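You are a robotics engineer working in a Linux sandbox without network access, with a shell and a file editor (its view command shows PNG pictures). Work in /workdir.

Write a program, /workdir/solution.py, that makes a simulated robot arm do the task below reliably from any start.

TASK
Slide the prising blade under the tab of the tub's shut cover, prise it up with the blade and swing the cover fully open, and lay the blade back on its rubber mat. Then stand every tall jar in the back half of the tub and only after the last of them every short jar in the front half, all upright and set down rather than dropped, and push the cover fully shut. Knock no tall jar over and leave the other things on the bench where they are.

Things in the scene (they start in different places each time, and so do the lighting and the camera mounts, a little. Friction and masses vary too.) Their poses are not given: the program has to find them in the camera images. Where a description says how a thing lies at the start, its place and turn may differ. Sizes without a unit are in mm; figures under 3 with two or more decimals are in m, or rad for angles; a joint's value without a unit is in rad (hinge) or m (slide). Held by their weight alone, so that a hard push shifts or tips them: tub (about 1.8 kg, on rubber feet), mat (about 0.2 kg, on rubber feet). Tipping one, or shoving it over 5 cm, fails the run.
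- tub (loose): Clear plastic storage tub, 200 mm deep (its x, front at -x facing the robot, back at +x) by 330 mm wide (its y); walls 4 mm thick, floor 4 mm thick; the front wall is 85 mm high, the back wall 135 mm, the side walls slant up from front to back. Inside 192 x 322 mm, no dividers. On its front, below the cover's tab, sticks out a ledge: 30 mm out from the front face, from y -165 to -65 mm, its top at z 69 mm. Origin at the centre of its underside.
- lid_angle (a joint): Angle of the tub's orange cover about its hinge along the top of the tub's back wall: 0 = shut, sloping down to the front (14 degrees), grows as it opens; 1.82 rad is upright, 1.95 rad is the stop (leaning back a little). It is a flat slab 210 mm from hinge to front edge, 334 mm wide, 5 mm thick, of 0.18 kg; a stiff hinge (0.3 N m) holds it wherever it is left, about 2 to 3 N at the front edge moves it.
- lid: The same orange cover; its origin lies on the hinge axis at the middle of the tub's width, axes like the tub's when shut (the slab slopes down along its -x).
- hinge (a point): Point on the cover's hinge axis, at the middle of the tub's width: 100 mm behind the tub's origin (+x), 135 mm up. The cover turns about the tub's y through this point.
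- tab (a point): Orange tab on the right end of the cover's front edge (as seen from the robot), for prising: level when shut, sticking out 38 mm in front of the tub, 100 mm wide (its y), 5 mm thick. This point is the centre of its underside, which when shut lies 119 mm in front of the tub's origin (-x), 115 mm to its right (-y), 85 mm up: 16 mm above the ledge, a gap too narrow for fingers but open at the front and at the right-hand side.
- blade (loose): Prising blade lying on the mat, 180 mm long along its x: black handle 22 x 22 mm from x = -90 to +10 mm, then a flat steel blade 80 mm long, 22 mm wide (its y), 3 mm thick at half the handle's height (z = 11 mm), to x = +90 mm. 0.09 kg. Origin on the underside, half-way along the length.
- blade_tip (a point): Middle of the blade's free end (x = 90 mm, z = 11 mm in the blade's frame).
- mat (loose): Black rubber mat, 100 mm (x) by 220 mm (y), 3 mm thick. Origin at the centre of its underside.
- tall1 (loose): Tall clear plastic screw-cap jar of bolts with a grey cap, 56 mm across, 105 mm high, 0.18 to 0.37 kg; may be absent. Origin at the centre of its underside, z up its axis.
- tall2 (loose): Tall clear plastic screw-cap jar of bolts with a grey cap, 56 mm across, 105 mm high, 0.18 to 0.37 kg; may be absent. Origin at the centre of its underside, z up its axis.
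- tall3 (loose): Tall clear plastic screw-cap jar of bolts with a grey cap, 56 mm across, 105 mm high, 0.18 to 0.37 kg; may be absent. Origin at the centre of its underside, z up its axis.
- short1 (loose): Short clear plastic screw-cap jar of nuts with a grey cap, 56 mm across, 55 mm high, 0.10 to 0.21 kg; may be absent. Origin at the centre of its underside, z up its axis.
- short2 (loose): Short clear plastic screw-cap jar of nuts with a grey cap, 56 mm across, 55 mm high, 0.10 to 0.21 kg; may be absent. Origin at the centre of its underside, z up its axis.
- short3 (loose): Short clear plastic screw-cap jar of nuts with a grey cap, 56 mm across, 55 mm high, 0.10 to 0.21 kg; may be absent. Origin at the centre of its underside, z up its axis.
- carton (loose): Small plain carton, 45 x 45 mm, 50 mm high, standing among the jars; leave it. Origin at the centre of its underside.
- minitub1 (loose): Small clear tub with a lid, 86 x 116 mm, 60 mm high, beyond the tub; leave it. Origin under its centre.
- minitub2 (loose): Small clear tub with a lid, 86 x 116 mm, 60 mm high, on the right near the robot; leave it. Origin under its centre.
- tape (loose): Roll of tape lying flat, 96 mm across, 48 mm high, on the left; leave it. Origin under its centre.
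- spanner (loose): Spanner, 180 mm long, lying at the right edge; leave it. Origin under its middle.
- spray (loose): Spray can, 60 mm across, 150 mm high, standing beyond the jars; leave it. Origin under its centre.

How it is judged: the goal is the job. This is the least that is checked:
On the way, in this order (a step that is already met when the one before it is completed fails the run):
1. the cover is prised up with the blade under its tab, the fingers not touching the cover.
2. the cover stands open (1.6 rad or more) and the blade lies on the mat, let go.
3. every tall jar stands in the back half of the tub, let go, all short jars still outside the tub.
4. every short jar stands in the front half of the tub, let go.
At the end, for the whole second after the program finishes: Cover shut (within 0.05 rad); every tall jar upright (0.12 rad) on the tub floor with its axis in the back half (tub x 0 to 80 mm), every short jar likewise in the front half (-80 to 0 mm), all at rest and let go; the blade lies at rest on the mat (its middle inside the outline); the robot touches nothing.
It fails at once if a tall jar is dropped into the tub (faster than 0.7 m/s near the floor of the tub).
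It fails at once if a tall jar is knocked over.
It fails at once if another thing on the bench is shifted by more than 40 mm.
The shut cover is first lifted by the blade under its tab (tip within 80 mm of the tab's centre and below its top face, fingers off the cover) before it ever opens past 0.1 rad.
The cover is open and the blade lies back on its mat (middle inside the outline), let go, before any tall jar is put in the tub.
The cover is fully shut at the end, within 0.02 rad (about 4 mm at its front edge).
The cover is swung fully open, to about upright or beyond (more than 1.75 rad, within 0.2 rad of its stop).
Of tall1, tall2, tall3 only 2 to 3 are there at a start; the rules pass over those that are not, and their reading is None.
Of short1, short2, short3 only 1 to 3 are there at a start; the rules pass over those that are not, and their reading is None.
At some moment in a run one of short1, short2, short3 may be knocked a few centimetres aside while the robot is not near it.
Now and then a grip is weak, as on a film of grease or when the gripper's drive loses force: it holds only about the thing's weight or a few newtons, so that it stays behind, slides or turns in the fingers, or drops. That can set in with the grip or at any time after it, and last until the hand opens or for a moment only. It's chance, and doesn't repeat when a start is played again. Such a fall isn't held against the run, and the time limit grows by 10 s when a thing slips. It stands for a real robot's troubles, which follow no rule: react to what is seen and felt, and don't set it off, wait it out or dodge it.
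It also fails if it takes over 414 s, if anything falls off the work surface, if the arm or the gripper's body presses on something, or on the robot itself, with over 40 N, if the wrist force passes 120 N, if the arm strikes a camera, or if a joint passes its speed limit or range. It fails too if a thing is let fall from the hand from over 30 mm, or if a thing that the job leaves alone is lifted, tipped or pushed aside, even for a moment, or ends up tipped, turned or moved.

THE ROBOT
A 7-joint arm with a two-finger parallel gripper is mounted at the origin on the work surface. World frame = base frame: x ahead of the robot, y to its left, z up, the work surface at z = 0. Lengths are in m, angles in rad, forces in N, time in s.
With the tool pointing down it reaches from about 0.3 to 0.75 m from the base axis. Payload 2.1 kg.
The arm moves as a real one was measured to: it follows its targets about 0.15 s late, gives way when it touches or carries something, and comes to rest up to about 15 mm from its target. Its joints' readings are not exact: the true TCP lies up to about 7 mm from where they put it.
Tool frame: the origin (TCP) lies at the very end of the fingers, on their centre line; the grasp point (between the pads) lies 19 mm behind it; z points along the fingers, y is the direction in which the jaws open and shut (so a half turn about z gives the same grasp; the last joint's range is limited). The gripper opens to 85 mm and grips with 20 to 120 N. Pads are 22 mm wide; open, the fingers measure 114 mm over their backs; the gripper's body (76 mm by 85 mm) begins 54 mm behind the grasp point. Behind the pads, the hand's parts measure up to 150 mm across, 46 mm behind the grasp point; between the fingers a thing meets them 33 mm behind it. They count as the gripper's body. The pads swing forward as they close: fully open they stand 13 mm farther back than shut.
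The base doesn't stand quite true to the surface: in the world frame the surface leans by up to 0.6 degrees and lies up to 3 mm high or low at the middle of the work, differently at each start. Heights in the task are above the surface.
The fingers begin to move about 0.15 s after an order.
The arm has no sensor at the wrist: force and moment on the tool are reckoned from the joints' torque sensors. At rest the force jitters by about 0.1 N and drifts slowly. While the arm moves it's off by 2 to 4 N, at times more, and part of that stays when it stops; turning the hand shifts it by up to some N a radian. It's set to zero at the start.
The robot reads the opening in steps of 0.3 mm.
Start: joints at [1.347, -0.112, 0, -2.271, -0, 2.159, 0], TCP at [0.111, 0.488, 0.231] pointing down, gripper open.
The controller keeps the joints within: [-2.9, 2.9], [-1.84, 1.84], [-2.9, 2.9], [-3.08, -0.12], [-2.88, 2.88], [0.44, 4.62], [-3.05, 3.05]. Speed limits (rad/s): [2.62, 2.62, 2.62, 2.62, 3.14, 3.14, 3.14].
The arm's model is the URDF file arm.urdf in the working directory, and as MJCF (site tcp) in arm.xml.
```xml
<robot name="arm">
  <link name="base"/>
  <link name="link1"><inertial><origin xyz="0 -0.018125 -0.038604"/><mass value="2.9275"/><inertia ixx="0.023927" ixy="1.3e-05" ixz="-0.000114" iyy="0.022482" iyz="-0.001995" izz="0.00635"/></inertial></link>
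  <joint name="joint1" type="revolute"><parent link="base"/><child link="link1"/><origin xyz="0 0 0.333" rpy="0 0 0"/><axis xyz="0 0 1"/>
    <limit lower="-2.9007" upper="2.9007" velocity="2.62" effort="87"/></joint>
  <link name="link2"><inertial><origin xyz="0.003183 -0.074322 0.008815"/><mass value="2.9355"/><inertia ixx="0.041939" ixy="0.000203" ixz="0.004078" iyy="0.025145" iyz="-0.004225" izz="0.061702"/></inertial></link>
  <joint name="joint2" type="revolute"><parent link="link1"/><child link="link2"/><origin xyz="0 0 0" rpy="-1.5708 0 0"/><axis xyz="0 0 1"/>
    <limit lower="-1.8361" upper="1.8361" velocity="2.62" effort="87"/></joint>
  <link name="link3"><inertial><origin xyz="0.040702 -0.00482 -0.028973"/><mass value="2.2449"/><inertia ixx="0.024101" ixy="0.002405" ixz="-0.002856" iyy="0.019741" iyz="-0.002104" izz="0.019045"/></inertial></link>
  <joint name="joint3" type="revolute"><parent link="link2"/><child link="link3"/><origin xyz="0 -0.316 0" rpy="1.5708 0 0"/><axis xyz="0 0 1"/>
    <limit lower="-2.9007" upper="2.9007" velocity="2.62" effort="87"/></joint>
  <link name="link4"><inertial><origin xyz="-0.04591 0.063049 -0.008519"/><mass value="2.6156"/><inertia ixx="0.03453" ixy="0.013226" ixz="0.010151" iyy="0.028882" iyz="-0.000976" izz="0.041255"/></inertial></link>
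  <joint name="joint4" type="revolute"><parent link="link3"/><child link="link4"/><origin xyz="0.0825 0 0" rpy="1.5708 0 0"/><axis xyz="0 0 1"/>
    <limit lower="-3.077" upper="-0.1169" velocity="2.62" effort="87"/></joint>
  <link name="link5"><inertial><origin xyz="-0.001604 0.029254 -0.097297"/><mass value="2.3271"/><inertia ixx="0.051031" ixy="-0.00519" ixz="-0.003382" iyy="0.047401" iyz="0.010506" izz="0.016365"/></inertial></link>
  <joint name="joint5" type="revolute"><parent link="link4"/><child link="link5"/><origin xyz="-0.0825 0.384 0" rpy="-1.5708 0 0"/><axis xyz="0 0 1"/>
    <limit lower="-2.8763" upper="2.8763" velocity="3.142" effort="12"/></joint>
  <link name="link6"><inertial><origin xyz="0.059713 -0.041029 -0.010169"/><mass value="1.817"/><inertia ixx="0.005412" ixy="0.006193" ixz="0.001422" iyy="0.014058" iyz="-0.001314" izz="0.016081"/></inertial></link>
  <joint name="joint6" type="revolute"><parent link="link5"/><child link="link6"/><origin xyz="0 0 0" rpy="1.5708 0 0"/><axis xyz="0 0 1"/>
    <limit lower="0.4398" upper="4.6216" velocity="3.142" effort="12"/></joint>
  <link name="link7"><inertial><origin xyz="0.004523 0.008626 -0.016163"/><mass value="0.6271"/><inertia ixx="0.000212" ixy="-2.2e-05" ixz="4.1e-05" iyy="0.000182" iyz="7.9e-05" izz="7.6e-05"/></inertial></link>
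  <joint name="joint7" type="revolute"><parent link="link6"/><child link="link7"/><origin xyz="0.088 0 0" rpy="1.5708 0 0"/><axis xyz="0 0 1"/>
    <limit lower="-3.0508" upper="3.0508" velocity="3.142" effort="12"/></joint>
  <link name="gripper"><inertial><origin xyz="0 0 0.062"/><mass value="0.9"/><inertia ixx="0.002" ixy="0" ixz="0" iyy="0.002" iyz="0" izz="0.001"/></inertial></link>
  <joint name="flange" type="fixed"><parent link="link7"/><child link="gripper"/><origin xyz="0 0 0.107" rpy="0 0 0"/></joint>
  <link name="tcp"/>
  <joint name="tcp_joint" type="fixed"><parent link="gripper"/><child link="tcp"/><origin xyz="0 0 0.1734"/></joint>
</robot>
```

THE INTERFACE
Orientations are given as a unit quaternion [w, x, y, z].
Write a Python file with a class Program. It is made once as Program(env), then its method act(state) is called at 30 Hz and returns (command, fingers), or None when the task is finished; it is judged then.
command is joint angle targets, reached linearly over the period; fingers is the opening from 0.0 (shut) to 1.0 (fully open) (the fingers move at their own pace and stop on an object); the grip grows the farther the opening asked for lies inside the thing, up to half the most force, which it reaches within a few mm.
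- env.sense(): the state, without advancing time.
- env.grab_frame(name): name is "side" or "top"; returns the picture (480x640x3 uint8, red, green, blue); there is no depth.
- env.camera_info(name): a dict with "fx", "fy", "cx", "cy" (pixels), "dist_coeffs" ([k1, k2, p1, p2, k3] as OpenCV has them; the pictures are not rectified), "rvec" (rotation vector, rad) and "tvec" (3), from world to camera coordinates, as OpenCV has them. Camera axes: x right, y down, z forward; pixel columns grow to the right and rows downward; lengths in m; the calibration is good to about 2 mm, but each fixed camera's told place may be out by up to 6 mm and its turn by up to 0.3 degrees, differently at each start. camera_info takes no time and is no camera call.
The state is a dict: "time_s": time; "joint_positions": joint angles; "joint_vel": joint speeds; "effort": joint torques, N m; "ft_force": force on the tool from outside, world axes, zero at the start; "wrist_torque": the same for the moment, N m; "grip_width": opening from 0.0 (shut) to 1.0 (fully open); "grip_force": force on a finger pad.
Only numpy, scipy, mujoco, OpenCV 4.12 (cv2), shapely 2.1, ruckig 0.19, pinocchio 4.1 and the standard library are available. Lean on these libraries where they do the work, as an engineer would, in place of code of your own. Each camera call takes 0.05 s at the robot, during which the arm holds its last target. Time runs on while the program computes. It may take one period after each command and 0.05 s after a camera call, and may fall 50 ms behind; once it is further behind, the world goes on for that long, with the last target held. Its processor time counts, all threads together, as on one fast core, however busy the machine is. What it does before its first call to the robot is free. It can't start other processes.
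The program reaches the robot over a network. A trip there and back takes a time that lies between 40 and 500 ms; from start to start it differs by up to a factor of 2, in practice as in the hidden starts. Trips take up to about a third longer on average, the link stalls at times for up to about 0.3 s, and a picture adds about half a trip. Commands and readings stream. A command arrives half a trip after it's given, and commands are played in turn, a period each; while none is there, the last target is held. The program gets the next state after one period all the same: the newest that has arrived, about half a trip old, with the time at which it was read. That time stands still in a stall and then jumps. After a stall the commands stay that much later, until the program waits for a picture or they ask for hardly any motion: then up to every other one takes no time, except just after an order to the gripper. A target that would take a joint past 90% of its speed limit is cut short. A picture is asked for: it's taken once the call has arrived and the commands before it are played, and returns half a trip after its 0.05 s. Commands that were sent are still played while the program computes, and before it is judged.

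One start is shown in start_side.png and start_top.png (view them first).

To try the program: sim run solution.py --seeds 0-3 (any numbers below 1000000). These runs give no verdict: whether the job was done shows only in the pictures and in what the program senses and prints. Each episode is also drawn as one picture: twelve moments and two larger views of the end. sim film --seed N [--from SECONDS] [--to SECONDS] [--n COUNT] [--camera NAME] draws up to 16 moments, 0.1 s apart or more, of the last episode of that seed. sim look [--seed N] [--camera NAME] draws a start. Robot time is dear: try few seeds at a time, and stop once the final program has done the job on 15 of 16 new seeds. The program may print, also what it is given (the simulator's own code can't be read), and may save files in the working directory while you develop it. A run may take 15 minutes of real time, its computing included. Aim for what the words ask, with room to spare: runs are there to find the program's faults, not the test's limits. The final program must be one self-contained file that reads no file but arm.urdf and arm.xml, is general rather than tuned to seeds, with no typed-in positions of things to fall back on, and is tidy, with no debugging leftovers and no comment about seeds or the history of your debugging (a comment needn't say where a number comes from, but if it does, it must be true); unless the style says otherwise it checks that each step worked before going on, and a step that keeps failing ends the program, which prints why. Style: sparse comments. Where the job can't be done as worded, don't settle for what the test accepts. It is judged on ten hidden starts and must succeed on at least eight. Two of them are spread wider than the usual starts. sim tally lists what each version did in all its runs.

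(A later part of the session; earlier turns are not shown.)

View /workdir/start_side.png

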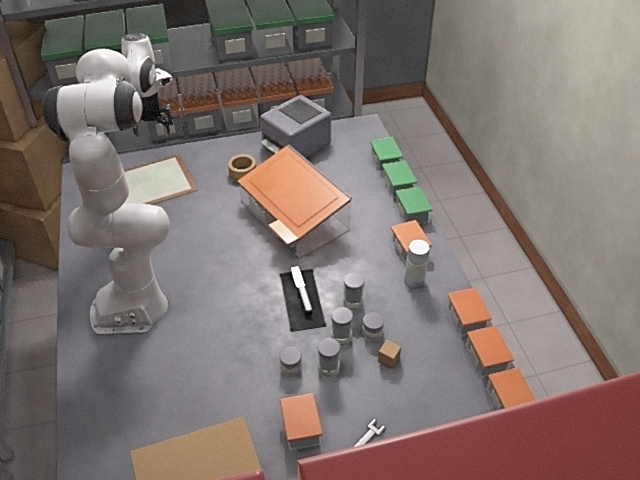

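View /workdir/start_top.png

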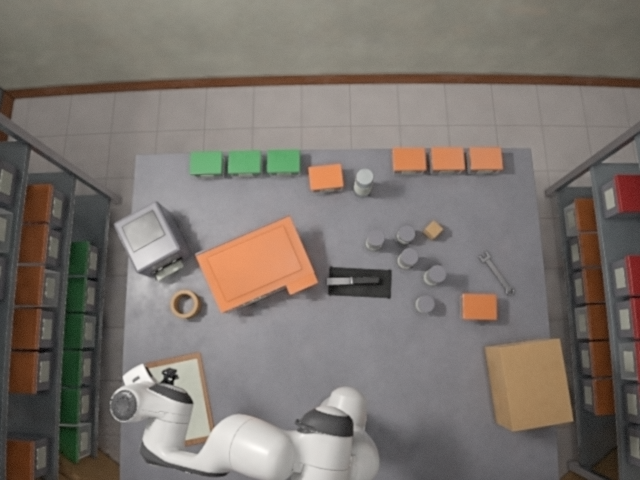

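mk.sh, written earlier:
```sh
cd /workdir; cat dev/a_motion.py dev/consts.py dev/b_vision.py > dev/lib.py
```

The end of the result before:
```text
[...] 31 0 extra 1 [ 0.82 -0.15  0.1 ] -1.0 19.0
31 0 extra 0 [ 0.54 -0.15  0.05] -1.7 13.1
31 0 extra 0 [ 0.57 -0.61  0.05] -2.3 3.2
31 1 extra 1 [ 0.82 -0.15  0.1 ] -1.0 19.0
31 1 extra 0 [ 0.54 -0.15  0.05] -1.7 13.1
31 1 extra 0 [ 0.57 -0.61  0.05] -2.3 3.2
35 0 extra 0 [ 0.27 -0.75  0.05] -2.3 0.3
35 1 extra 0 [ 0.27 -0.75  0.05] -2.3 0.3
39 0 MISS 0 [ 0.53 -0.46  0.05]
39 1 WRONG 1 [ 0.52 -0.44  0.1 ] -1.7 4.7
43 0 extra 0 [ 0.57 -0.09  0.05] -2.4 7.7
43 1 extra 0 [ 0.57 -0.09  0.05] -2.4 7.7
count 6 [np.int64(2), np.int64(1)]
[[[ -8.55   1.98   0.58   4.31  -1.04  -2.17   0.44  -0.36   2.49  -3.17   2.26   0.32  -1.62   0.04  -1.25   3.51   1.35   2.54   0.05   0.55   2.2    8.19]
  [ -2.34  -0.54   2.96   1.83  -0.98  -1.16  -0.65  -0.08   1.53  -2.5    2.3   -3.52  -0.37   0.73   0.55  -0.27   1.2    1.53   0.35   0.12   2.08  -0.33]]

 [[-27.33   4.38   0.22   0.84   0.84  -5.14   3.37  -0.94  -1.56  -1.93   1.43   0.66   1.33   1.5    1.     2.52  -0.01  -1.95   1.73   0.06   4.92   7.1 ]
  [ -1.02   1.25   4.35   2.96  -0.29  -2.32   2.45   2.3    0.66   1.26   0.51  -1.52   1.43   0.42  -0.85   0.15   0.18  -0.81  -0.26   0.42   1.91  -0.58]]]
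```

```bash
cd /workdir; python - <<'E'
import pickle,numpy as np
TR=pickle.load(open('data/truth.pkl','rb'));N=pickle.load(open('data/new.pkl','rb'))
for s,xy in[(33,(.4,-.33)),(45,(.55,-.23)),(10,(.41,-.24)),(30,(.49,-.31))]:
    for v,k,p,m in N[s]:
        if np.hypot(*(p[:2]-xy))<.012:TR[s]=[t for t in TR[s] if np.hypot(*(t[0]-p)[:2])>.04]+[(p,k)];print(s,[t[1] for t in TR[s]])
pickle.dump(TR,open('data/truth.pkl','wb'))
E
cat > dev/j7.py <<'E'
from off import *
D=pickle.load(open('data/feat.pkl','rb'));F=pickle.load(open('data/feat2.pkl','rb'));TR=pickle.load(open('data/truth.pkl','rb'))
from collections import defaultdict
pos=defaultdict(list);neg=defaultdict(list)
for s in range(48):
    R,im,cam,sim,scam,tub,mat=D[s];v=View.__new__(View);v.rgb=im;v.camera=cam;L=cv2.GaussianBlur(np.log(im+10),(0,0),.5)
    B=F[s][1][0];B=B[np.hypot(B[:,0],B[:,1])<.8];O=(B[:,None]+np.c_[grid(.002,.001),np.zeros(25)]).reshape(-1,3)
    def ring(r):
        u=cam.project(arc(O,r,np.pi/24,2*np.pi-np.pi/24,24)).astype(np.float32);return cv2.remap(L,u[...,0],u[...,1],cv2.INTER_LINEAR)
    al=v.alignment(arc(O,.028,count=25));n=lambda a:np.sqrt((a**2).mean(-1))
    r0,r1,r2,r3,r4=[ring(r) for r in(.014,.021,.025,.031,.035)]
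    din=n(r1-r0);e=n(r3-r2);e2=np.maximum(n(r3-r1),n(ring(.028)-r1));out=n(r4-r3)
    f={'al':al.mean(1)}
    for t in(.02,.04):
      for c in(1,2,3):
        f[f'A{t}_{c}']=(np.tanh((e2-c*din)/t)*al.clip(0)).mean(1)
        f[f'B{t}_{c}']=(np.tanh((e-c*din)/t)*al.clip(0)).mean(1)
      for c in(5,10,20):
        f[f'C{t}_{c}']=(np.tanh(e2/t)*al).mean(1)-c*din.mean(1)
        f[f'D{t}_{c}']=(e2/(e2+t+.5*out)*al).mean(1)*1.5-c*din.mean(1)
    tp=[cam.slide(p,.105) for p,k in TR[s]]
    d=np.array([np.linalg.norm((B-p)[:,:2],axis=1) for p in tp]);spr=B[:,0]>.73
    for k in f:
        x=f[k].reshape(-1,25).max(1)
        for j,dd in enumerate(d):pos[k].append((x[dd<.005].max() if (dd<.005).any() else -1,s,*tp[j][:2]))
        m=(d.min(0)>.055)&~spr;neg[k]+=[(a,s,*b[:2]) for a,b in zip(x[m],B[m])]
for k in pos:
    p=np.array(sorted(pos[k]));q=np.array(sorted(neg[k])[::-1]);print(k,p[[0,1,2,4,10,100],0],q[[0,1,2,4,10,30],0],'false above 3rd true',(q[:,0]>p[2,0]).sum())
    if k=='A0.02_2':print(p[:6],q[:8])
E
python dev/j7.py
```

```text
33 [0, 1, 1, 0, 0]
45 [1, 0, 0, 1, 1, 0]
10 [0, 0, 1, 1]
30 [0, 0, 1, 1]
al [-1.   -1.   -1.   -1.   -1.    0.63] [0.74 0.74 0.74 0.69 0.67 0.59] false above 3rd true 1361
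A0.02_1 [-1.   -1.   -1.   -1.   -1.    0.64] [0.75 0.75 0.74 0.71 0.69 0.63] false above 3rd true 1361
B0.02_1 [-1.   -1.   -1.   -1.   -1.    0.63] [0.75 0.73 0.71 0.69 0.62 0.54] false above 3rd true 1361
A0.02_2 [-1.   -1.   -1.   -1.   -1.    0.61] [0.74 0.73 0.68 0.65 0.6  0.53] false above 3rd true 1361
[[-1.    3.    0.6  -0.24]
 [-1.    9.    0.48 -0.23]
 [-1.   12.    0.58 -0.38]
 [-1.   13.    0.52 -0.33]
 [-1.   18.    0.32 -0.37]
 [-1.   22.    0.65 -0.06]] [[ 0.74 28.    0.36 -0.2 ]
 [ 0.73 47.    0.58 -0.25]
 [ 0.68 27.    0.4  -0.26]
 [ 0.68 11.    0.35 -0.34]
 [ 0.65 27.    0.48 -0.34]
 [ 0.64 36.    0.52 -0.33]
 [ 0.63 16.    0.52 -0.27]
 [ 0.63 34.    0.48 -0.31]]
B0.02_2 [-1.   -1.   -1.   -1.   -1.    0.59] [0.73 0.61 0.56 0.54 0.48 0.42] false above 3rd true 1361
A0.02_3 [-1.   -1.   -1.   -1.   -1.    0.59] [0.74 0.62 0.59 0.56 0.49 0.43] false above 3rd true 1361
B0.02_3 [-1.   -1.   -1.   -1.   -1.    0.55] [0.54 0.5  0.5  0.43 0.41 0.35] false above 3rd true 1361
C0.02_5 [-1.   -1.   -1.   -1.   -1.    0.57] [0.58 0.55 0.54 0.53 0.48 0.44] false above 3rd true 1361
D0.02_5 [-1.   -1.   -1.   -1.   -1.    0.66] [0.76 0.73 0.66 0.65 0.59 0.51] false above 3rd true 1361
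C0.02_10 [-1.   -1.   -1.   -1.   -1.    0.53] [0.52 0.45 0.45 0.42 0.37 0.35] false above 3rd true 1361
D0.02_10 [-1.   -1.   -1.   -1.   -1.    0.61] [0.59 0.54 0.51 0.48 0.44 0.37] false above 3rd true 1361
C0.02_20 [-1.   -1.   -1.   -1.   -1.    0.45] [0.42 0.37 0.36 0.32 0.29 0.25] false above 3rd true 1358
D0.02_20 [-1.   -1.   -1.   -1.   -1.    0.54] [0.35 0.34 0.33 0.31 0.27 0.24] false above 3rd true 1359
A0.04_1 [-1.  -1.  -1.  -1.  -1.   0.6] [0.75 0.74 0.73 0.7  0.66 0.59] false above 3rd true 1361
B0.04_1 [-1.   -1.   -1.   -1.   -1.    0.57] [0.73 0.7  0.69 0.66 0.55 0.49] false above 3rd true 1361
A0.04_2 [-1.   -1.   -1.   -1.   -1.    0.57] [0.73 0.71 0.66 0.62 0.55 0.48] false above 3rd true 1361
B0.04_2 [-1.   -1.   -1.   -1.   -1.    0.53] [0.69 0.57 0.53 0.48 0.44 0.39] false above 3rd true 1361
A0.04_3 [-1.   -1.   -1.   -1.   -1.    0.54] [0.72 0.58 0.57 0.52 0.45 0.4 ] false above 3rd true 1361
B0.04_3 [-1.  -1.  -1.  -1.  -1.   0.5] [0.48 0.47 0.43 0.42 0.39 0.33] false above 3rd true 1361
C0.04_5 [-1.   -1.   -1.   -1.   -1.    0.54] [0.55 0.53 0.53 0.51 0.47 0.42] false above 3rd true 1361
D0.04_5 [-1.   -1.   -1.   -1.   -1.    0.58] [0.71 0.67 0.6  0.59 0.52 0.44] false above 3rd true 1361
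C0.04_10 [-1.  -1.  -1.  -1.  -1.   0.5] [0.47 0.43 0.42 0.37 0.35 0.32] false above 3rd true 1361
D0.04_10 [-1.   -1.   -1.   -1.   -1.    0.54] [0.53 0.48 0.45 0.41 0.36 0.31] false above 3rd true 1361
C0.04_20 [-1.   -1.   -1.   -1.   -1.    0.43] [0.36 0.3  0.3  0.28 0.25 0.2 ] false above 3rd true 1358
D0.04_20 [-1.   -1.   -1.   -1.   -1.    0.47] [0.28 0.28 0.27 0.25 0.22 0.19] false above 3rd true 1359
```

```bash
cd /workdir; python - <<'E'
s=open('dev/j7.py').read()
s=s.replace(";O=(B[:,None]",";B=np.r_[B,np.vstack([cam.slide(p,.105)+np.c_[grid(.008,.004),np.zeros(25)] for p,k in TR[s]])];O=(B[:,None]").replace("dd<.005","dd<.012").replace("for c in(5,10,20)","for c in(10,15,20,30)").replace("if k=='A0.02_2'","if k=='D0.02_20'").replace("for c in(1,2,3)","for c in(3,5)")
open('dev/j7.py','w').write(s)
E
python dev/j7.py
```

```text
al [0.33 0.38 0.41 0.43 0.46 0.64] [0.74 0.74 0.74 0.69 0.67 0.59] false above 3rd true 224
A0.02_3 [0.3  0.3  0.34 0.36 0.4  0.6 ] [0.74 0.62 0.59 0.56 0.49 0.43] false above 3rd true 113
B0.02_3 [0.24 0.28 0.29 0.31 0.36 0.57] [0.54 0.5  0.5  0.43 0.41 0.35] false above 3rd true 93
A0.02_5 [0.24 0.24 0.26 0.28 0.32 0.54] [0.49 0.44 0.43 0.41 0.36 0.33] false above 3rd true 114
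B0.02_5 [0.15 0.15 0.18 0.21 0.26 0.48] [0.38 0.37 0.36 0.35 0.32 0.28] false above 3rd true 165
C0.02_10 [0.27 0.29 0.29 0.31 0.35 0.54] [0.52 0.45 0.45 0.42 0.37 0.35] false above 3rd true 110
D0.02_10 [0.26 0.31 0.35 0.36 0.42 0.64] [0.59 0.54 0.51 0.48 0.44 0.37] false above 3rd true 47
C0.02_15 [0.21 0.23 0.23 0.25 0.3  0.5 ] [0.47 0.39 0.39 0.37 0.32 0.29] false above 3rd true 137
D0.02_15 [0.23 0.28 0.3  0.32 0.35 0.6 ] [0.42 0.41 0.4  0.37 0.34 0.29] false above 3rd true 25
C0.02_20 [0.11 0.14 0.17 0.2  0.25 0.46] [0.42 0.37 0.36 0.32 0.29 0.25] false above 3rd true 228
D0.02_20 [0.21 0.24 0.25 0.26 0.3  0.57] [0.35 0.34 0.33 0.31 0.27 0.24] false above 3rd true 21
[[ 0.21 28.    0.69 -0.11]
 [ 0.24 12.    0.46 -0.51]
 [ 0.25 39.    0.46 -0.27]
 [ 0.26 23.    0.49 -0.31]
 [ 0.26 46.    0.58 -0.17]
 [ 0.26 38.    0.64 -0.08]] [[ 0.35 23.    0.27 -0.73]
 [ 0.34 24.    0.54 -0.29]
 [ 0.33 25.    0.54 -0.18]
 [ 0.33 41.    0.5  -0.07]
 [ 0.31 39.    0.31 -0.72]
 [ 0.3  40.    0.62 -0.12]
 [ 0.29 44.    0.39 -0.38]
 [ 0.29 16.    0.26 -0.74]]
C0.02_30 [-0.1   0.04  0.04  0.09  0.16  0.39] [0.32 0.31 0.3  0.26 0.22 0.19] false above 3rd true 592
D0.02_30 [0.03 0.12 0.14 0.15 0.21 0.49] [0.29 0.23 0.23 0.22 0.2  0.16] false above 3rd true 67
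A0.04_3 [0.3  0.31 0.32 0.33 0.36 0.56] [0.72 0.58 0.57 0.52 0.45 0.4 ] false above 3rd true 106
B0.04_3 [0.24 0.28 0.28 0.3  0.33 0.51] [0.48 0.47 0.43 0.42 0.39 0.33] false above 3rd true 69
A0.04_5 [0.23 0.23 0.23 0.25 0.29 0.5 ] [0.47 0.42 0.4  0.39 0.34 0.31] false above 3rd true 121
B0.04_5 [0.14 0.16 0.16 0.17 0.23 0.45] [0.37 0.37 0.34 0.33 0.31 0.26] false above 3rd true 168
C0.04_10 [0.25 0.26 0.29 0.3  0.33 0.52] [0.47 0.43 0.42 0.37 0.35 0.32] false above 3rd true 53
D0.04_10 [0.25 0.29 0.3  0.32 0.36 0.55] [0.53 0.48 0.45 0.41 0.36 0.31] false above 3rd true 36
C0.04_15 [0.2  0.2  0.22 0.24 0.28 0.48] [0.42 0.36 0.34 0.32 0.28 0.25] false above 3rd true 65
D0.04_15 [0.22 0.26 0.27 0.27 0.3  0.52] [0.35 0.35 0.34 0.31 0.29 0.23] false above 3rd true 14
C0.04_20 [0.1  0.14 0.19 0.19 0.21 0.44] [0.36 0.3  0.3  0.28 0.25 0.2 ] false above 3rd true 61
D0.04_20 [0.19 0.2  0.21 0.22 0.24 0.49] [0.28 0.28 0.27 0.25 0.22 0.19] false above 3rd true 11
C0.04_30 [-0.11  0.04  0.05  0.09  0.15  0.37] [0.25 0.25 0.24 0.21 0.19 0.15] false above 3rd true 339
D0.04_30 [-0.02  0.08  0.09  0.12  0.17  0.42] [0.23 0.18 0.18 0.17 0.16 0.12] false above 3rd true 83
```

```bash
cd /workdir; python - <<'E'
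s=open('dev/b_vision.py').read()
s=s.replace('''    return map_coordinates(image, [pixels[..., 1], pixels[..., 0]], order=1, mode="nearest")
''','''    rows = pixels.reshape(len(pixels), -1, 2).astype(np.float32)
    values = cv2.remap(image, rows, None, cv2.INTER_LINEAR, borderMode=cv2.BORDER_REPLICATE)
    return values.reshape(pixels.shape[:-1] + image.shape[2:])
''')
s=s.replace("return cv2.GaussianBlur(np.log(self.grey + 10), (0, 0), 0.5)","return cv2.GaussianBlur(np.log(self.rgb + 10), (0, 0), 0.5)")
s=s.replace("log = cv2.GaussianBlur(np.log(self.rgb + 10), (0, 0), 0.6)\n        gx, gy = (cv2.Sobel(log,","gx, gy = (cv2.Sobel(self.log,")
a=s.index('def jar_cues')
s=s[:a]+'''def cap_likeness(view, centres):
    """High where a plain disc of a cap's size ends in a crisp round edge; coloured things count as hiding it."""
    def ring(image, radius):
        return sample(image, view.camera.project(arc(centres, radius, np.pi / 24, 47 * np.pi / 24, 24)))

    def change(a, b):
        return np.sqrt(np.mean((a - b) ** 2, axis=-1))

    core, inner, edge, outer, beyond = (ring(view.log, r) for r in (0.014, 0.021, JAR_RADIUS, 0.031, 0.035))
    step = np.maximum(change(outer, inner), change(edge, inner))
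    crisp = step / (step + 0.04 + 0.5 * change(beyond, outer)) * view.alignment(arc(centres, JAR_RADIUS, count=25))
    plain = np.minimum(change(inner, core), 0.08) * 0.07 / (view.noise + 0.001) ** 1
    return np.mean((1.5 * crisp - plain) * (ring(view.colour, 0.026) < 0.3), axis=-1)


def centre_caps(view, centres, searches):
    for reach, step in searches:
        tried = centres[:, None] + np.pad(grid(reach, step), ((0, 0), (0, 1)))
        scores = cap_likeness(view, tried)
        centres = tried[np.arange(len(tried)), scores.argmax(axis=1)]
    return centres, scores.max(axis=1)


def jar_cues(view, caps, height):
    """Evidence in one picture for a jar of this height under each cap."""
    toward = (view.camera.centre - caps) * [1, 1, 0]
    toward /= np.linalg.norm(toward, axis=1, keepdims=True)
    axes = np.stack([toward, np.cross(UP, toward), np.broadcast_to(UP, toward.shape)], axis=1)

    def world(curve):
        return (caps - height * UP)[:, None] + curve @ axes

    def near(z, half=1.1):
        return arc(z * UP, JAR_RADIUS, -half, half, 9)

    def along(*curves):
        return view.alignment(np.stack([world(curve) for curve in curves], axis=1)).mean(axis=(1, 2))

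    def tone(curve):
        return sample(view.log[..., 1], view.camera.project(world(curve))).mean(axis=1)

    def visible(curve):
        return np.mean(sample(view.colour, view.camera.project(world(curve))) < 0.25, axis=1)

    cap, neck, label = tone(arc(height * UP, 0.012)), tone(near(0.5 * height + 0.016, 0.5)), tone(near(0.024, 0.7))
    upper = np.array([np.ones(len(caps)),
                      along(near(height)),
                      np.abs(cap - tone(arc(height * UP, 0.08))),
                      np.tanh(3 * (cap - neck))])
    lower = np.array([np.ones(len(caps)),
                      along(near(0.01), near(-0.003)),
                      along(near(-0.03)),
                      along(*(np.linspace([0, y, 0.037], [0, y, height - 0.005], 5) for y in (-0.025, 0.025))),
                      np.tanh(3 * (label - neck)),
                      np.tanh(3 * (label - tone(near(0.003, 0.7))))])
    return np.c_[cap_likeness(view, caps), upper.T * visible(arc(height * UP, 0.02))[:, None], lower.T * visible(near(0.02))[:, None]]
'''
s=s.replace("* 0.07 / (view.noise + 0.001) ** 1","* view.plainness")
s=s.replace('''    def __init__(self, camera, frames):
        self.camera = camera
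''','''    def __init__(self, camera, frames):
        self.camera = camera
        self.plainness = 17 if camera.centre[2]>1.55 else 8
''')
open('dev/b_vision.py','w').write(s)
E
sh dev/mk.sh; cat > dev/j4.py <<'E'
from off import *
from multiprocessing import Pool
TR=pickle.load(open('data/truth.pkl','rb'))
def one(s):
    top,side,tub,mat,q=views(s);R=[]
    C=cap_candidates(top,.08,.27)
    for h in(.055,.105):
        B=np.r_[[top.camera.slide(c,h) for c in C],cap_candidates(side,h,.45)]
        B=B[(np.hypot(B[:,0],B[:,1])<.82)&(B[:,0]>.2)&(B[:,1]<.3)]
        B,v=centre_caps(top,B,[(.006,.002),(.001,.0005)]);B=B[(v>.1)&(sample(top.colour,top.camera.project(B))<.25)]
        S,v=centre_caps(side,B,[(.004,.002)])
        R.append((B,np.c_[jar_cues(top,B,h),jar_cues(side,S,h)]))
    return R,[(centre_caps(top,p[None],[(.008,.002),(.001,.0005)])[0][0],k) for p,k in TR[s]]
if __name__=='__main__':
    import time;t=time.time();r=one(0);print(time.time()-t,len(r[0][0][0]))
    o=Pool(4).map(one,range(48));pickle.dump([x[0] for x in o],open('data/feat2.pkl','wb'));pickle.dump([x[1] for x in o],open('data/truth2.pkl','wb'))
E
sed -i 's/NT=22/NT=11/; s/NT+11/NT+5/; s/truth.pkl/truth2.pkl/g; s/lam=.1/lam=.02/' dev/j5.py; python dev/j4.py; python dev/j5.py
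```

```text
1.5464422702789307 17
0 0 extra 1 [ 0.38 -0.61  0.1 ] -1.5 18.5
0 1 extra 1 [ 0.38 -0.61  0.1 ] -1.5 18.5
4 0 extra 0 [ 0.26 -0.74  0.05] -1.4 3.2
4 1 extra 0 [ 0.26 -0.74  0.05] -1.4 3.2
20 0 extra 1 [ 0.3  -0.73  0.1 ] -1.3 5.1
20 1 extra 1 [ 0.3  -0.73  0.1 ] -1.8 2.6
24 0 extra 0 [ 0.31 -0.59  0.05] -1.6 2.6
24 1 extra 0 [ 0.31 -0.59  0.05] -1.6 2.6
36 1 extra 0 [ 0.44 -0.35  0.05] -2.3 4.9
40 0 extra 1 [ 0.46 -0.61  0.1 ] -0.3 11.4
40 1 extra 1 [ 0.46 -0.61  0.1 ] -0.3 11.4
1 1 weak 0 [ 0.33 -0.33  0.06] -1.3 4.9
9 0 extra 0 [ 0.31 -0.63  0.05] -0.8 19.2
9 1 extra 0 [ 0.31 -0.63  0.05] -0.8 19.2
21 0 extra 1 [ 0.75 -0.18  0.1 ] -2.3 12.9
21 1 extra 1 [ 0.75 -0.18  0.1 ] -2.3 12.9
33 0 extra 0 [ 0.56 -0.48  0.05] -2.4 5.9
33 1 extra 0 [ 0.56 -0.48  0.05] -2.4 6.0
45 0 extra 1 [ 0.78 -0.18  0.1 ] -1.1 18.9
45 1 extra 1 [ 0.78 -0.18  0.1 ] -1.1 18.9
6 1 weak 0 [ 0.36 -0.35  0.06] -1.1 3.2
10 0 extra 1 [ 0.8  -0.08  0.11] -1.1 18.9
10 1 extra 1 [ 0.8  -0.08  0.11] -1.1 18.9
18 0 extra 1 [ 0.76 -0.08  0.1 ] -0.3 19.7
18 1 extra 1 [ 0.76 -0.08  0.1 ] -0.3 19.7
26 0 extra 0 [ 0.26 -0.74  0.05] -2.2 17.8
26 1 extra 0 [ 0.25 -0.74  0.05] -1.6 18.4
19 1 WRONG 1 [ 0.51 -0.38  0.1 ] -2.7 0.8
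35 0 extra 0 [ 0.27 -0.75  0.05] 0.2 1.9
35 1 extra 0 [ 0.27 -0.75  0.05] 0.2 1.9
47 0 extra 0 [ 0.35 -0.53  0.05] -2.4 5.5
47 1 extra 0 [ 0.54 -0.33  0.05] -2.1 3.8
47 1 extra 0 [ 0.35 -0.53  0.05] -2.4 5.5
count 35 [np.int64(4), np.int64(2)]
[[[  8.04  -6.18   3.38 -13.95   5.11  -1.57  -0.78   3.21   0.97  10.51  17.6 ]
  [  5.99  -4.06   2.09  -0.8    5.5   -1.69   0.11  -0.38  -0.87   2.19   0.81]]

 [[  5.04  -7.64   4.76  -6.4    1.72  -1.38   3.24   2.96  -0.63   8.98  17.14]
  [  8.02  -5.63   1.74  -1.01   4.75  -4.59  -2.2   -0.9    1.63   5.35  -0.79]]]
```

```bash
cd /workdir; python - <<'E'
import numpy as np
W=np.load('data/W.npy').round(1)
s=open('dev/b_vision.py').read()
s=s.replace("        self.plainness = 17 if camera.centre[2]>1.55 else 8\n","")
s=s.replace("view.plainness","view.camera.plainness")
s=s.replace('''    def __init__(self, info):
''','''    def __init__(self, info, plainness):
        self.plainness = plainness
''')
s=s.replace('''def find_tub(top, side):''','''def find_tub(top, floor):''').replace('''    images = [(view.camera, view.orange) for view in (top, side)]
    return fit_outline(images, lambda v: cover_parts(v, 0), [x, y, 0, yaw], [0.02, 0.02, 0.004, 0.1], 0.12)[0]
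''','''    return fit_outline([(top.camera, top.orange)], lambda v: cover_parts(v, 0), [x, y, floor, yaw], LEVEL_SPREAD, 0.12)[0]


def find_cover(views, tub):
    """The tub's frame and the cover's angle, given about where the tub stands."""
    images = [(view.camera, view.orange) for view in views]

    def contrast(angle):
        rims = [rim(camera.outline(cover_parts(tub, angle)), 4) for camera, _ in images]
        return sum(np.tanh(3 * (sample(image, p - 2 * n) - sample(image, p + 2 * n))).mean()
                   for (_, image), (p, n) in zip(images, rims))

    guess = np.r_[tub, max(np.arange(0, 1.97, 0.04), key=contrast)]
    fit, found = fit_outline(images, lambda v: cover_parts(v[:4], v[4]), guess, [0.001, 0.001, 1e-4, 0.003, 0.1], 0.12)
    if found < 0.3:
        raise Failure("the cover is not to be seen")
    return fit[:4], fit[4]
''')
s=s.replace("def find_mat(top):","def find_mat(top, floor):").replace("[x, y, 0, yaw], [0.02, 0.02, 1e-4, 0.1], 0.1)[0]","[x, y, floor, yaw], LEVEL_SPREAD, 0.1)[0]")
s=s.replace('''def finger_rim''','''def footprint(frame, x, y):
    return shapely.multipoints(placed(box(x, y, [0]), frame)[:, :2]).convex_hull


def plan_mask(shape, cell):
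    x, y = (low + cell * np.arange(int((high - low) / cell)) for low, high in BENCH.T)
    return shapely.contains_xy(shape, *np.meshgrid(x, y))


def find_blade_on_mat(top, mat):
    """The blade's frame, from its bright steel on the dark mat, or None."""
    cell, z = 0.003, mat[2] + MAT_THICKNESS
    plan = top.plan(top.grey, z + 0.012, cell)
    on_mat = plan_mask(footprint(mat, [-0.044, 0.044], [-0.104, 0.104]), cell)
    dark, bright = np.percentile(plan[on_mat], [50, 98])
    if bright - dark < 0.15 * np.median(plan):
        return None
    image = (np.clip((plan - dark) / (bright - dark), 0, 1) - 0.5) * on_mat
    steel, handle = shapely.box(0.008, -0.011, 0.09, 0.011), shapely.box(-0.09, -0.011, 0.004, 0.011)
    patches = [(steel, 1), (steel.buffer(0.012) - steel.buffer(0.002), -1), (handle, -0.4)]
    score, x, y, yaw = best_match(image.astype(np.float32), cell, np.arange(-np.pi, np.pi, 0.06), patches)
    if score < 0.45:
        return None
    flat = box([0.008, 0.09], [-0.011, 0.011], [0.0125])
    return fit_outline([(top.camera, top.grey / (bright - dark))], lambda v: [placed(flat, v)], [x, y, z, yaw],
                       [0.004, 0.004, 1e-4, 0.1], 0.25, (2.5, 1.5))[0]


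def find_clutter(top, floor):
    """Outlines of the coloured things: the carton, the tape and the small tubs."""
    cell = 0.004
    mask = cv2.morphologyEx(np.uint8(top.plan(top.colour, floor + 0.05, cell) > 0.27), cv2.MORPH_OPEN, np.ones((4, 4)))
    contours = cv2.findContours(mask, cv2.RETR_EXTERNAL, cv2.CHAIN_APPROX_SIMPLE)[0]
    return [shapely.Polygon(BENCH[0] + cell * c[:, 0]).buffer(0.004) for c in contours if cv2.contourArea(c) > 40]


def finger_rim''')
s+='''

@dataclass
class Jar:
    base: np.ndarray
    height: float
    score: float
    lead: float


def find_jars(top, side, floor):
    """Upright jars, the surest first, with their lead over the other height; and the spray can's foot or None."""
    rays = cap_candidates(top, floor + 0.08, 0.27)
    guesses = []
    for height, weights in JAR_WEIGHTS.items():
        caps = np.r_[top.camera.slide(rays, floor + height), cap_candidates(side, floor + height, 0.45)]
        caps, likeness = centre_caps(top, caps[np.hypot(*caps.T[:2]) < 0.95], [(0.006, 0.002), (0.001, 0.0005)])
        caps = caps[(likeness > 0.13) & (sample(top.colour, top.camera.project(caps)) < 0.25)]
        if len(caps):
            cues = np.c_[jar_cues(top, caps, height), jar_cues(side, centre_caps(side, caps, [(0.004, 0.002)])[0], height)]
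            guesses += [Jar(cap - height * UP, height, score, 0) for cap, score in zip(caps, cues @ np.ravel(weights))]
    guesses.sort(key=lambda jar: -jar.score)

    lids, likeness = centre_caps(top, top.camera.slide(rays, floor + SPRAY_HEIGHT), [(0.004, 0.002)])
    likeness += centre_caps(side, lids, [(0.004, 0.002)])[1]
    likeness += sample(top.log[..., 1], top.camera.project(lids)) - np.median(top.plan(top.log[..., 1], floor, 0.02))
    spray = lids[likeness.argmax()] - SPRAY_HEIGHT * UP if likeness.max() > 1 else None

    jars = []
    for jar in guesses:
        near = [other.base for other in jars] + [spray] * (spray is not None)
        if jar.score > -2 and np.hypot(*jar.base[:2]) < 0.82 and all(np.linalg.norm(jar.base - p) > 0.054 for p in near):
            rivals = [g.score for g in guesses if g.height != jar.height and np.linalg.norm(g.base - jar.base) < 0.04]
            jar.lead = jar.score - max(rivals, default=-20)
            jars.append(jar)
    return jars, spray
'''
s=s.replace("(z - self.centre[2]) / (point[2] - self.centre[2])","(z - self.centre[2]) / (point[..., 2:] - self.centre[2])")
open('dev/b_vision.py','w').write(s)
f=lambda w:'['+', '.join('%.1f'%x for x in w)+']'
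open('dev/consts.py','w').write(f'''
BENCH = np.array([[0.1, -0.75], [0.95, 0.7]])
LEVEL_SPREAD = [0.02, 0.02, 1e-4, 0.1]
HINGE = np.array([0.1, 0.0, 0.135])
COVER_SLOPE = np.arctan2(0.05, 0.2)
MAT_THICKNESS = 0.003
JAR_RADIUS = 0.028
TALL, SHORT = 0.105, 0.055
SPRAY_HEIGHT = 0.15

# Log-odds weights of jar_cues in the top and the side picture, fitted to labelled pictures.
JAR_WEIGHTS = {{
    SHORT: [{f(W[0][:11])},
            {f(W[0][11:])}],
    TALL: [{f(W[1][:11])},
           {f(W[1][11:])}],
}}
''')
s=open('dev/off.py').read()
s=s.replace("Camera(d['info'][n])","Camera(d['info'][n],17 if n=='top' else 8)").replace("find_tub(top,side)","find_tub(top,0)").replace("find_mat(top)","find_mat(top,0)")
open('dev/off.py','w').write(s)
E
sh dev/mk.sh; cat > dev/k1.py <<'E'
from off import *
from multiprocessing import Pool
import time
TR=pickle.load(open('data/truth2.pkl','rb'))
def one(s):
    top,side,tub,mat,q=views(s);t=time.time();b=find_blade_on_mat(top,mat);t1=time.time();jars,spray=find_jars(top,side,0);t2=time.time();a=find_cover([top,side],tub)[1];t3=time.time()
    ex=[(j.base[:2],j.height,round(j.score,1),float(cap_likeness(top,j.base[None]+j.height*UP)[0].round(2))) for j in jars if not any(np.linalg.norm(j.base+j.height*UP-p)<.005 for p,k in TR[s])]
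    print(s,len(jars)-len(ex)-len(TR[s]),'minscore %.1f lead %.1f'%(min(j.score for j in jars[:len(TR[s])]),min(j.lead for j in jars[:len(TR[s])])),ex,spray,'%.3f'%a,'t',np.array([t1-t,t2-t1,t3-t2]),flush=True)
    u=top.camera.project(mat[:3]);M=np.c_[np.eye(2)*3,[140,75]-3*u];w=(255*(cv2.warpAffine(top.rgb,M,(280,150),flags=cv2.INTER_CUBIC).clip(0)/255)**.6).clip(0,255).astype(np.uint8)
    if b is not None:
      for P in(box([-.09,.01],[-.011,.011],[.022]),box([.01,.09],[-.011,.011],[.0125])):
        cv2.polylines(w,[(np.array(top.camera.outline([placed(P,b)]).exterior.coords)*3+M[:,2]).round().astype(np.int32)],True,(0,255,0))
    return w,(tub,mat,b,jars,spray,find_clutter(top,0))
if __name__=='__main__':
    o=Pool(4).map(one,range(48));T=[x[0] for x in o];pickle.dump([x[1] for x in o],open('data/scenes.pkl','wb'))
    cv2.imwrite('/tmp/T.png',np.vstack([np.hstack(T[i:i+6]) for i in range(0,len(T),6)])[...,::-1])
E
OMP_NUM_THREADS=1 python dev/k1.py | sort -n
```

View /tmp/T.png

```text
0 0 minscore 6.6 lead 19.2 [] [ 0.83 -0.09 -0.  ] 0.017 t [0.96 0.89 0.12]
1 0 minscore 6.9 lead 21.7 [] [ 0.78 -0.14 -0.  ] 0.010 t [0.94 0.94 0.12]
2 0 minscore 13.6 lead 25.5 [] [ 0.77 -0.1   0.  ] 0.017 t [0.93 0.9  0.12]
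3 0 minscore 6.3 lead 20.6 [] [ 0.77 -0.11 -0.  ] -0.000 t [0.99 0.96 0.12]
4 0 minscore 11.0 lead 25.2 [(array([ 0.26, -0.74]), 0.055, np.float64(-1.7), 0.27)] [ 0.81 -0.15 -0.  ] 0.019 t [0.93 0.93 0.14]
5 0 minscore 10.2 lead 24.6 [] [ 0.76 -0.12 -0.  ] 0.020 t [0.92 0.93 0.12]
6 0 minscore 7.5 lead 14.9 [] [ 0.81 -0.09 -0.  ] 0.005 t [0.99 0.92 0.11]
7 0 minscore 8.3 lead 13.1 [] [ 0.78 -0.09 -0.  ] 0.018 t [0.91 0.89 0.13]
8 0 minscore 8.7 lead 20.5 [] [ 0.79 -0.11 -0.  ] -0.014 t [0.96 0.8  0.12]
9 0 minscore 9.9 lead 26.6 [] [ 0.82 -0.09 -0.  ] -0.001 t [0.93 0.88 0.11]
10 0 minscore 3.8 lead 6.8 [] [ 0.79 -0.08 -0.  ] 0.034 t [0.94 0.9  0.1 ]
11 0 minscore 9.9 lead 21.2 [] [ 0.73 -0.14 -0.  ] -0.003 t [0.89 0.85 0.11]
12 0 minscore 5.7 lead 17.4 [] [ 0.77 -0.09 -0.  ] -0.005 t [1.   0.74 0.1 ]
13 0 minscore 9.5 lead 26.0 [] [ 0.76 -0.16 -0.  ] 0.010 t [0.77 0.75 0.11]
14 0 minscore 3.8 lead 14.1 [] [ 0.74 -0.13 -0.  ] -0.000 t [0.94 0.83 0.09]
15 0 minscore 5.3 lead 19.2 [] [ 0.76 -0.09 -0.  ] 0.007 t [0.83 0.92 0.12]
16 0 minscore 6.0 lead 8.9 [] [ 0.82 -0.1  -0.  ] -0.006 t [0.81 0.82 0.1 ]
17 0 minscore 5.4 lead 12.9 [(array([0.42, 0.54]), 0.055, np.float64(-1.6), 0.26)] [ 0.81 -0.11 -0.  ] 0.015 t [0.96 0.83 0.1 ]
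18 0 minscore 11.3 lead 21.6 [] [ 0.75 -0.08 -0.  ] 0.030 t [0.98 1.04 0.14]
19 0 minscore 3.9 lead 15.8 [] [ 0.8 -0.1 -0. ] 0.003 t [0.91 0.95 0.12]
20 0 minscore 2.3 lead 6.8 [] [ 0.79 -0.17 -0.  ] -0.013 t [0.87 0.9  0.11]
21 0 minscore 10.0 lead 22.0 [] [ 0.79 -0.11  0.  ] -0.011 t [0.94 0.94 0.13]
22 0 minscore 10.5 lead 26.3 [] [ 0.8  -0.11  0.  ] 0.021 t [0.96 1.01 0.12]
23 0 minscore 13.0 lead 21.1 [] [ 0.78 -0.09 -0.  ] -0.017 t [1.02 0.97 0.12]
24 0 minscore 12.0 lead 23.5 [(array([0.38, 0.5 ]), 0.055, np.float64(-0.4), 0.16), (array([ 0.31, -0.59]), 0.055, np.float64(-1.6), 0.14)] [ 0.73 -0.11  0.  ] 0.014 t [0.8  0.91 0.09]
25 0 minscore 5.4 lead 18.1 [] [ 0.79 -0.14 -0.  ] 0.021 t [0.92 0.84 0.13]
26 0 minscore 8.2 lead 27.6 [] [ 0.79 -0.12 -0.  ] 0.010 t [0.88 0.9  0.12]
27 0 minscore 4.4 lead 9.9 [] [ 0.77 -0.11 -0.  ] 0.000 t [0.87 0.91 0.1 ]
28 0 minscore 6.3 lead 28.1 [] [ 0.8  -0.09 -0.  ] -0.010 t [0.94 0.83 0.12]
29 0 minscore 6.0 lead 14.9 [] [ 0.79 -0.14 -0.  ] -0.002 t [0.98 1.09 0.11]
30 0 minscore 8.3 lead 24.0 [] [ 0.8 -0.1 -0. ] 0.001 t [0.87 0.85 0.11]
31 0 minscore 9.2 lead 24.6 [] [ 0.8  -0.15 -0.  ] 0.013 t [0.75 0.82 0.1 ]
32 0 minscore 6.7 lead 11.4 [(array([0.37, 0.49]), 0.055, np.float64(2.8), 0.2)] [ 0.78 -0.13 -0.  ] 0.012 t [0.93 0.99 0.13]
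33 0 minscore 9.0 lead 13.5 [] [ 0.74 -0.14 -0.  ] 0.003 t [0.94 1.   0.12]
34 0 minscore 8.8 lead 7.8 [] [ 0.81 -0.12 -0.  ] 0.003 t [1.   0.94 0.13]
35 0 minscore 4.3 lead 11.1 [(array([ 0.27, -0.75]), 0.055, np.float64(0.2), 0.17)] [ 0.8 -0.1 -0. ] -0.005 t [1.02 0.97 0.13]
36 0 minscore 10.8 lead 28.7 [] [ 0.78 -0.1  -0.  ] -0.002 t [0.89 0.9  0.12]
37 0 minscore 12.0 lead 20.6 [(array([0.36, 0.53]), 0.055, np.float64(-0.2), 0.14)] [ 0.78 -0.09 -0.  ] -0.011 t [0.82 0.82 0.11]
38 0 minscore 10.4 lead 17.8 [] [ 0.81 -0.16 -0.  ] 0.008 t [0.87 0.82 0.11]
39 0 minscore 4.3 lead 16.7 [] [ 0.81 -0.12 -0.  ] -0.001 t [0.89 0.89 0.13]
40 0 minscore 8.8 lead 17.4 [] [ 0.76 -0.09 -0.  ] 0.019 t [0.91 0.89 0.12]
41 0 minscore 7.5 lead 11.3 [] [ 0.78 -0.11  0.  ] 0.005 t [0.93 0.95 0.11]
42 0 minscore 7.8 lead 20.3 [] [ 0.78 -0.13  0.  ] 0.026 t [0.93 0.86 0.11]
43 0 minscore 13.0 lead 24.7 [] [ 0.78 -0.15 -0.  ] 0.003 t [0.91 0.91 0.12]
44 0 minscore 10.1 lead 23.1 [] [ 0.77 -0.11 -0.  ] -0.009 t [0.92 0.84 0.11]
45 0 minscore 6.1 lead 15.7 [] [ 0.76 -0.17 -0.  ] 0.006 t [1.01 1.16 0.13]
46 0 minscore 9.8 lead 16.7 [] [ 0.79 -0.1  -0.  ] 0.005 t [0.91 0.94 0.09]
47 0 minscore 10.4 lead 20.1 [] [ 0.77 -0.14 -0.  ] 0.002 t [0.93 0.93 0.12]
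```

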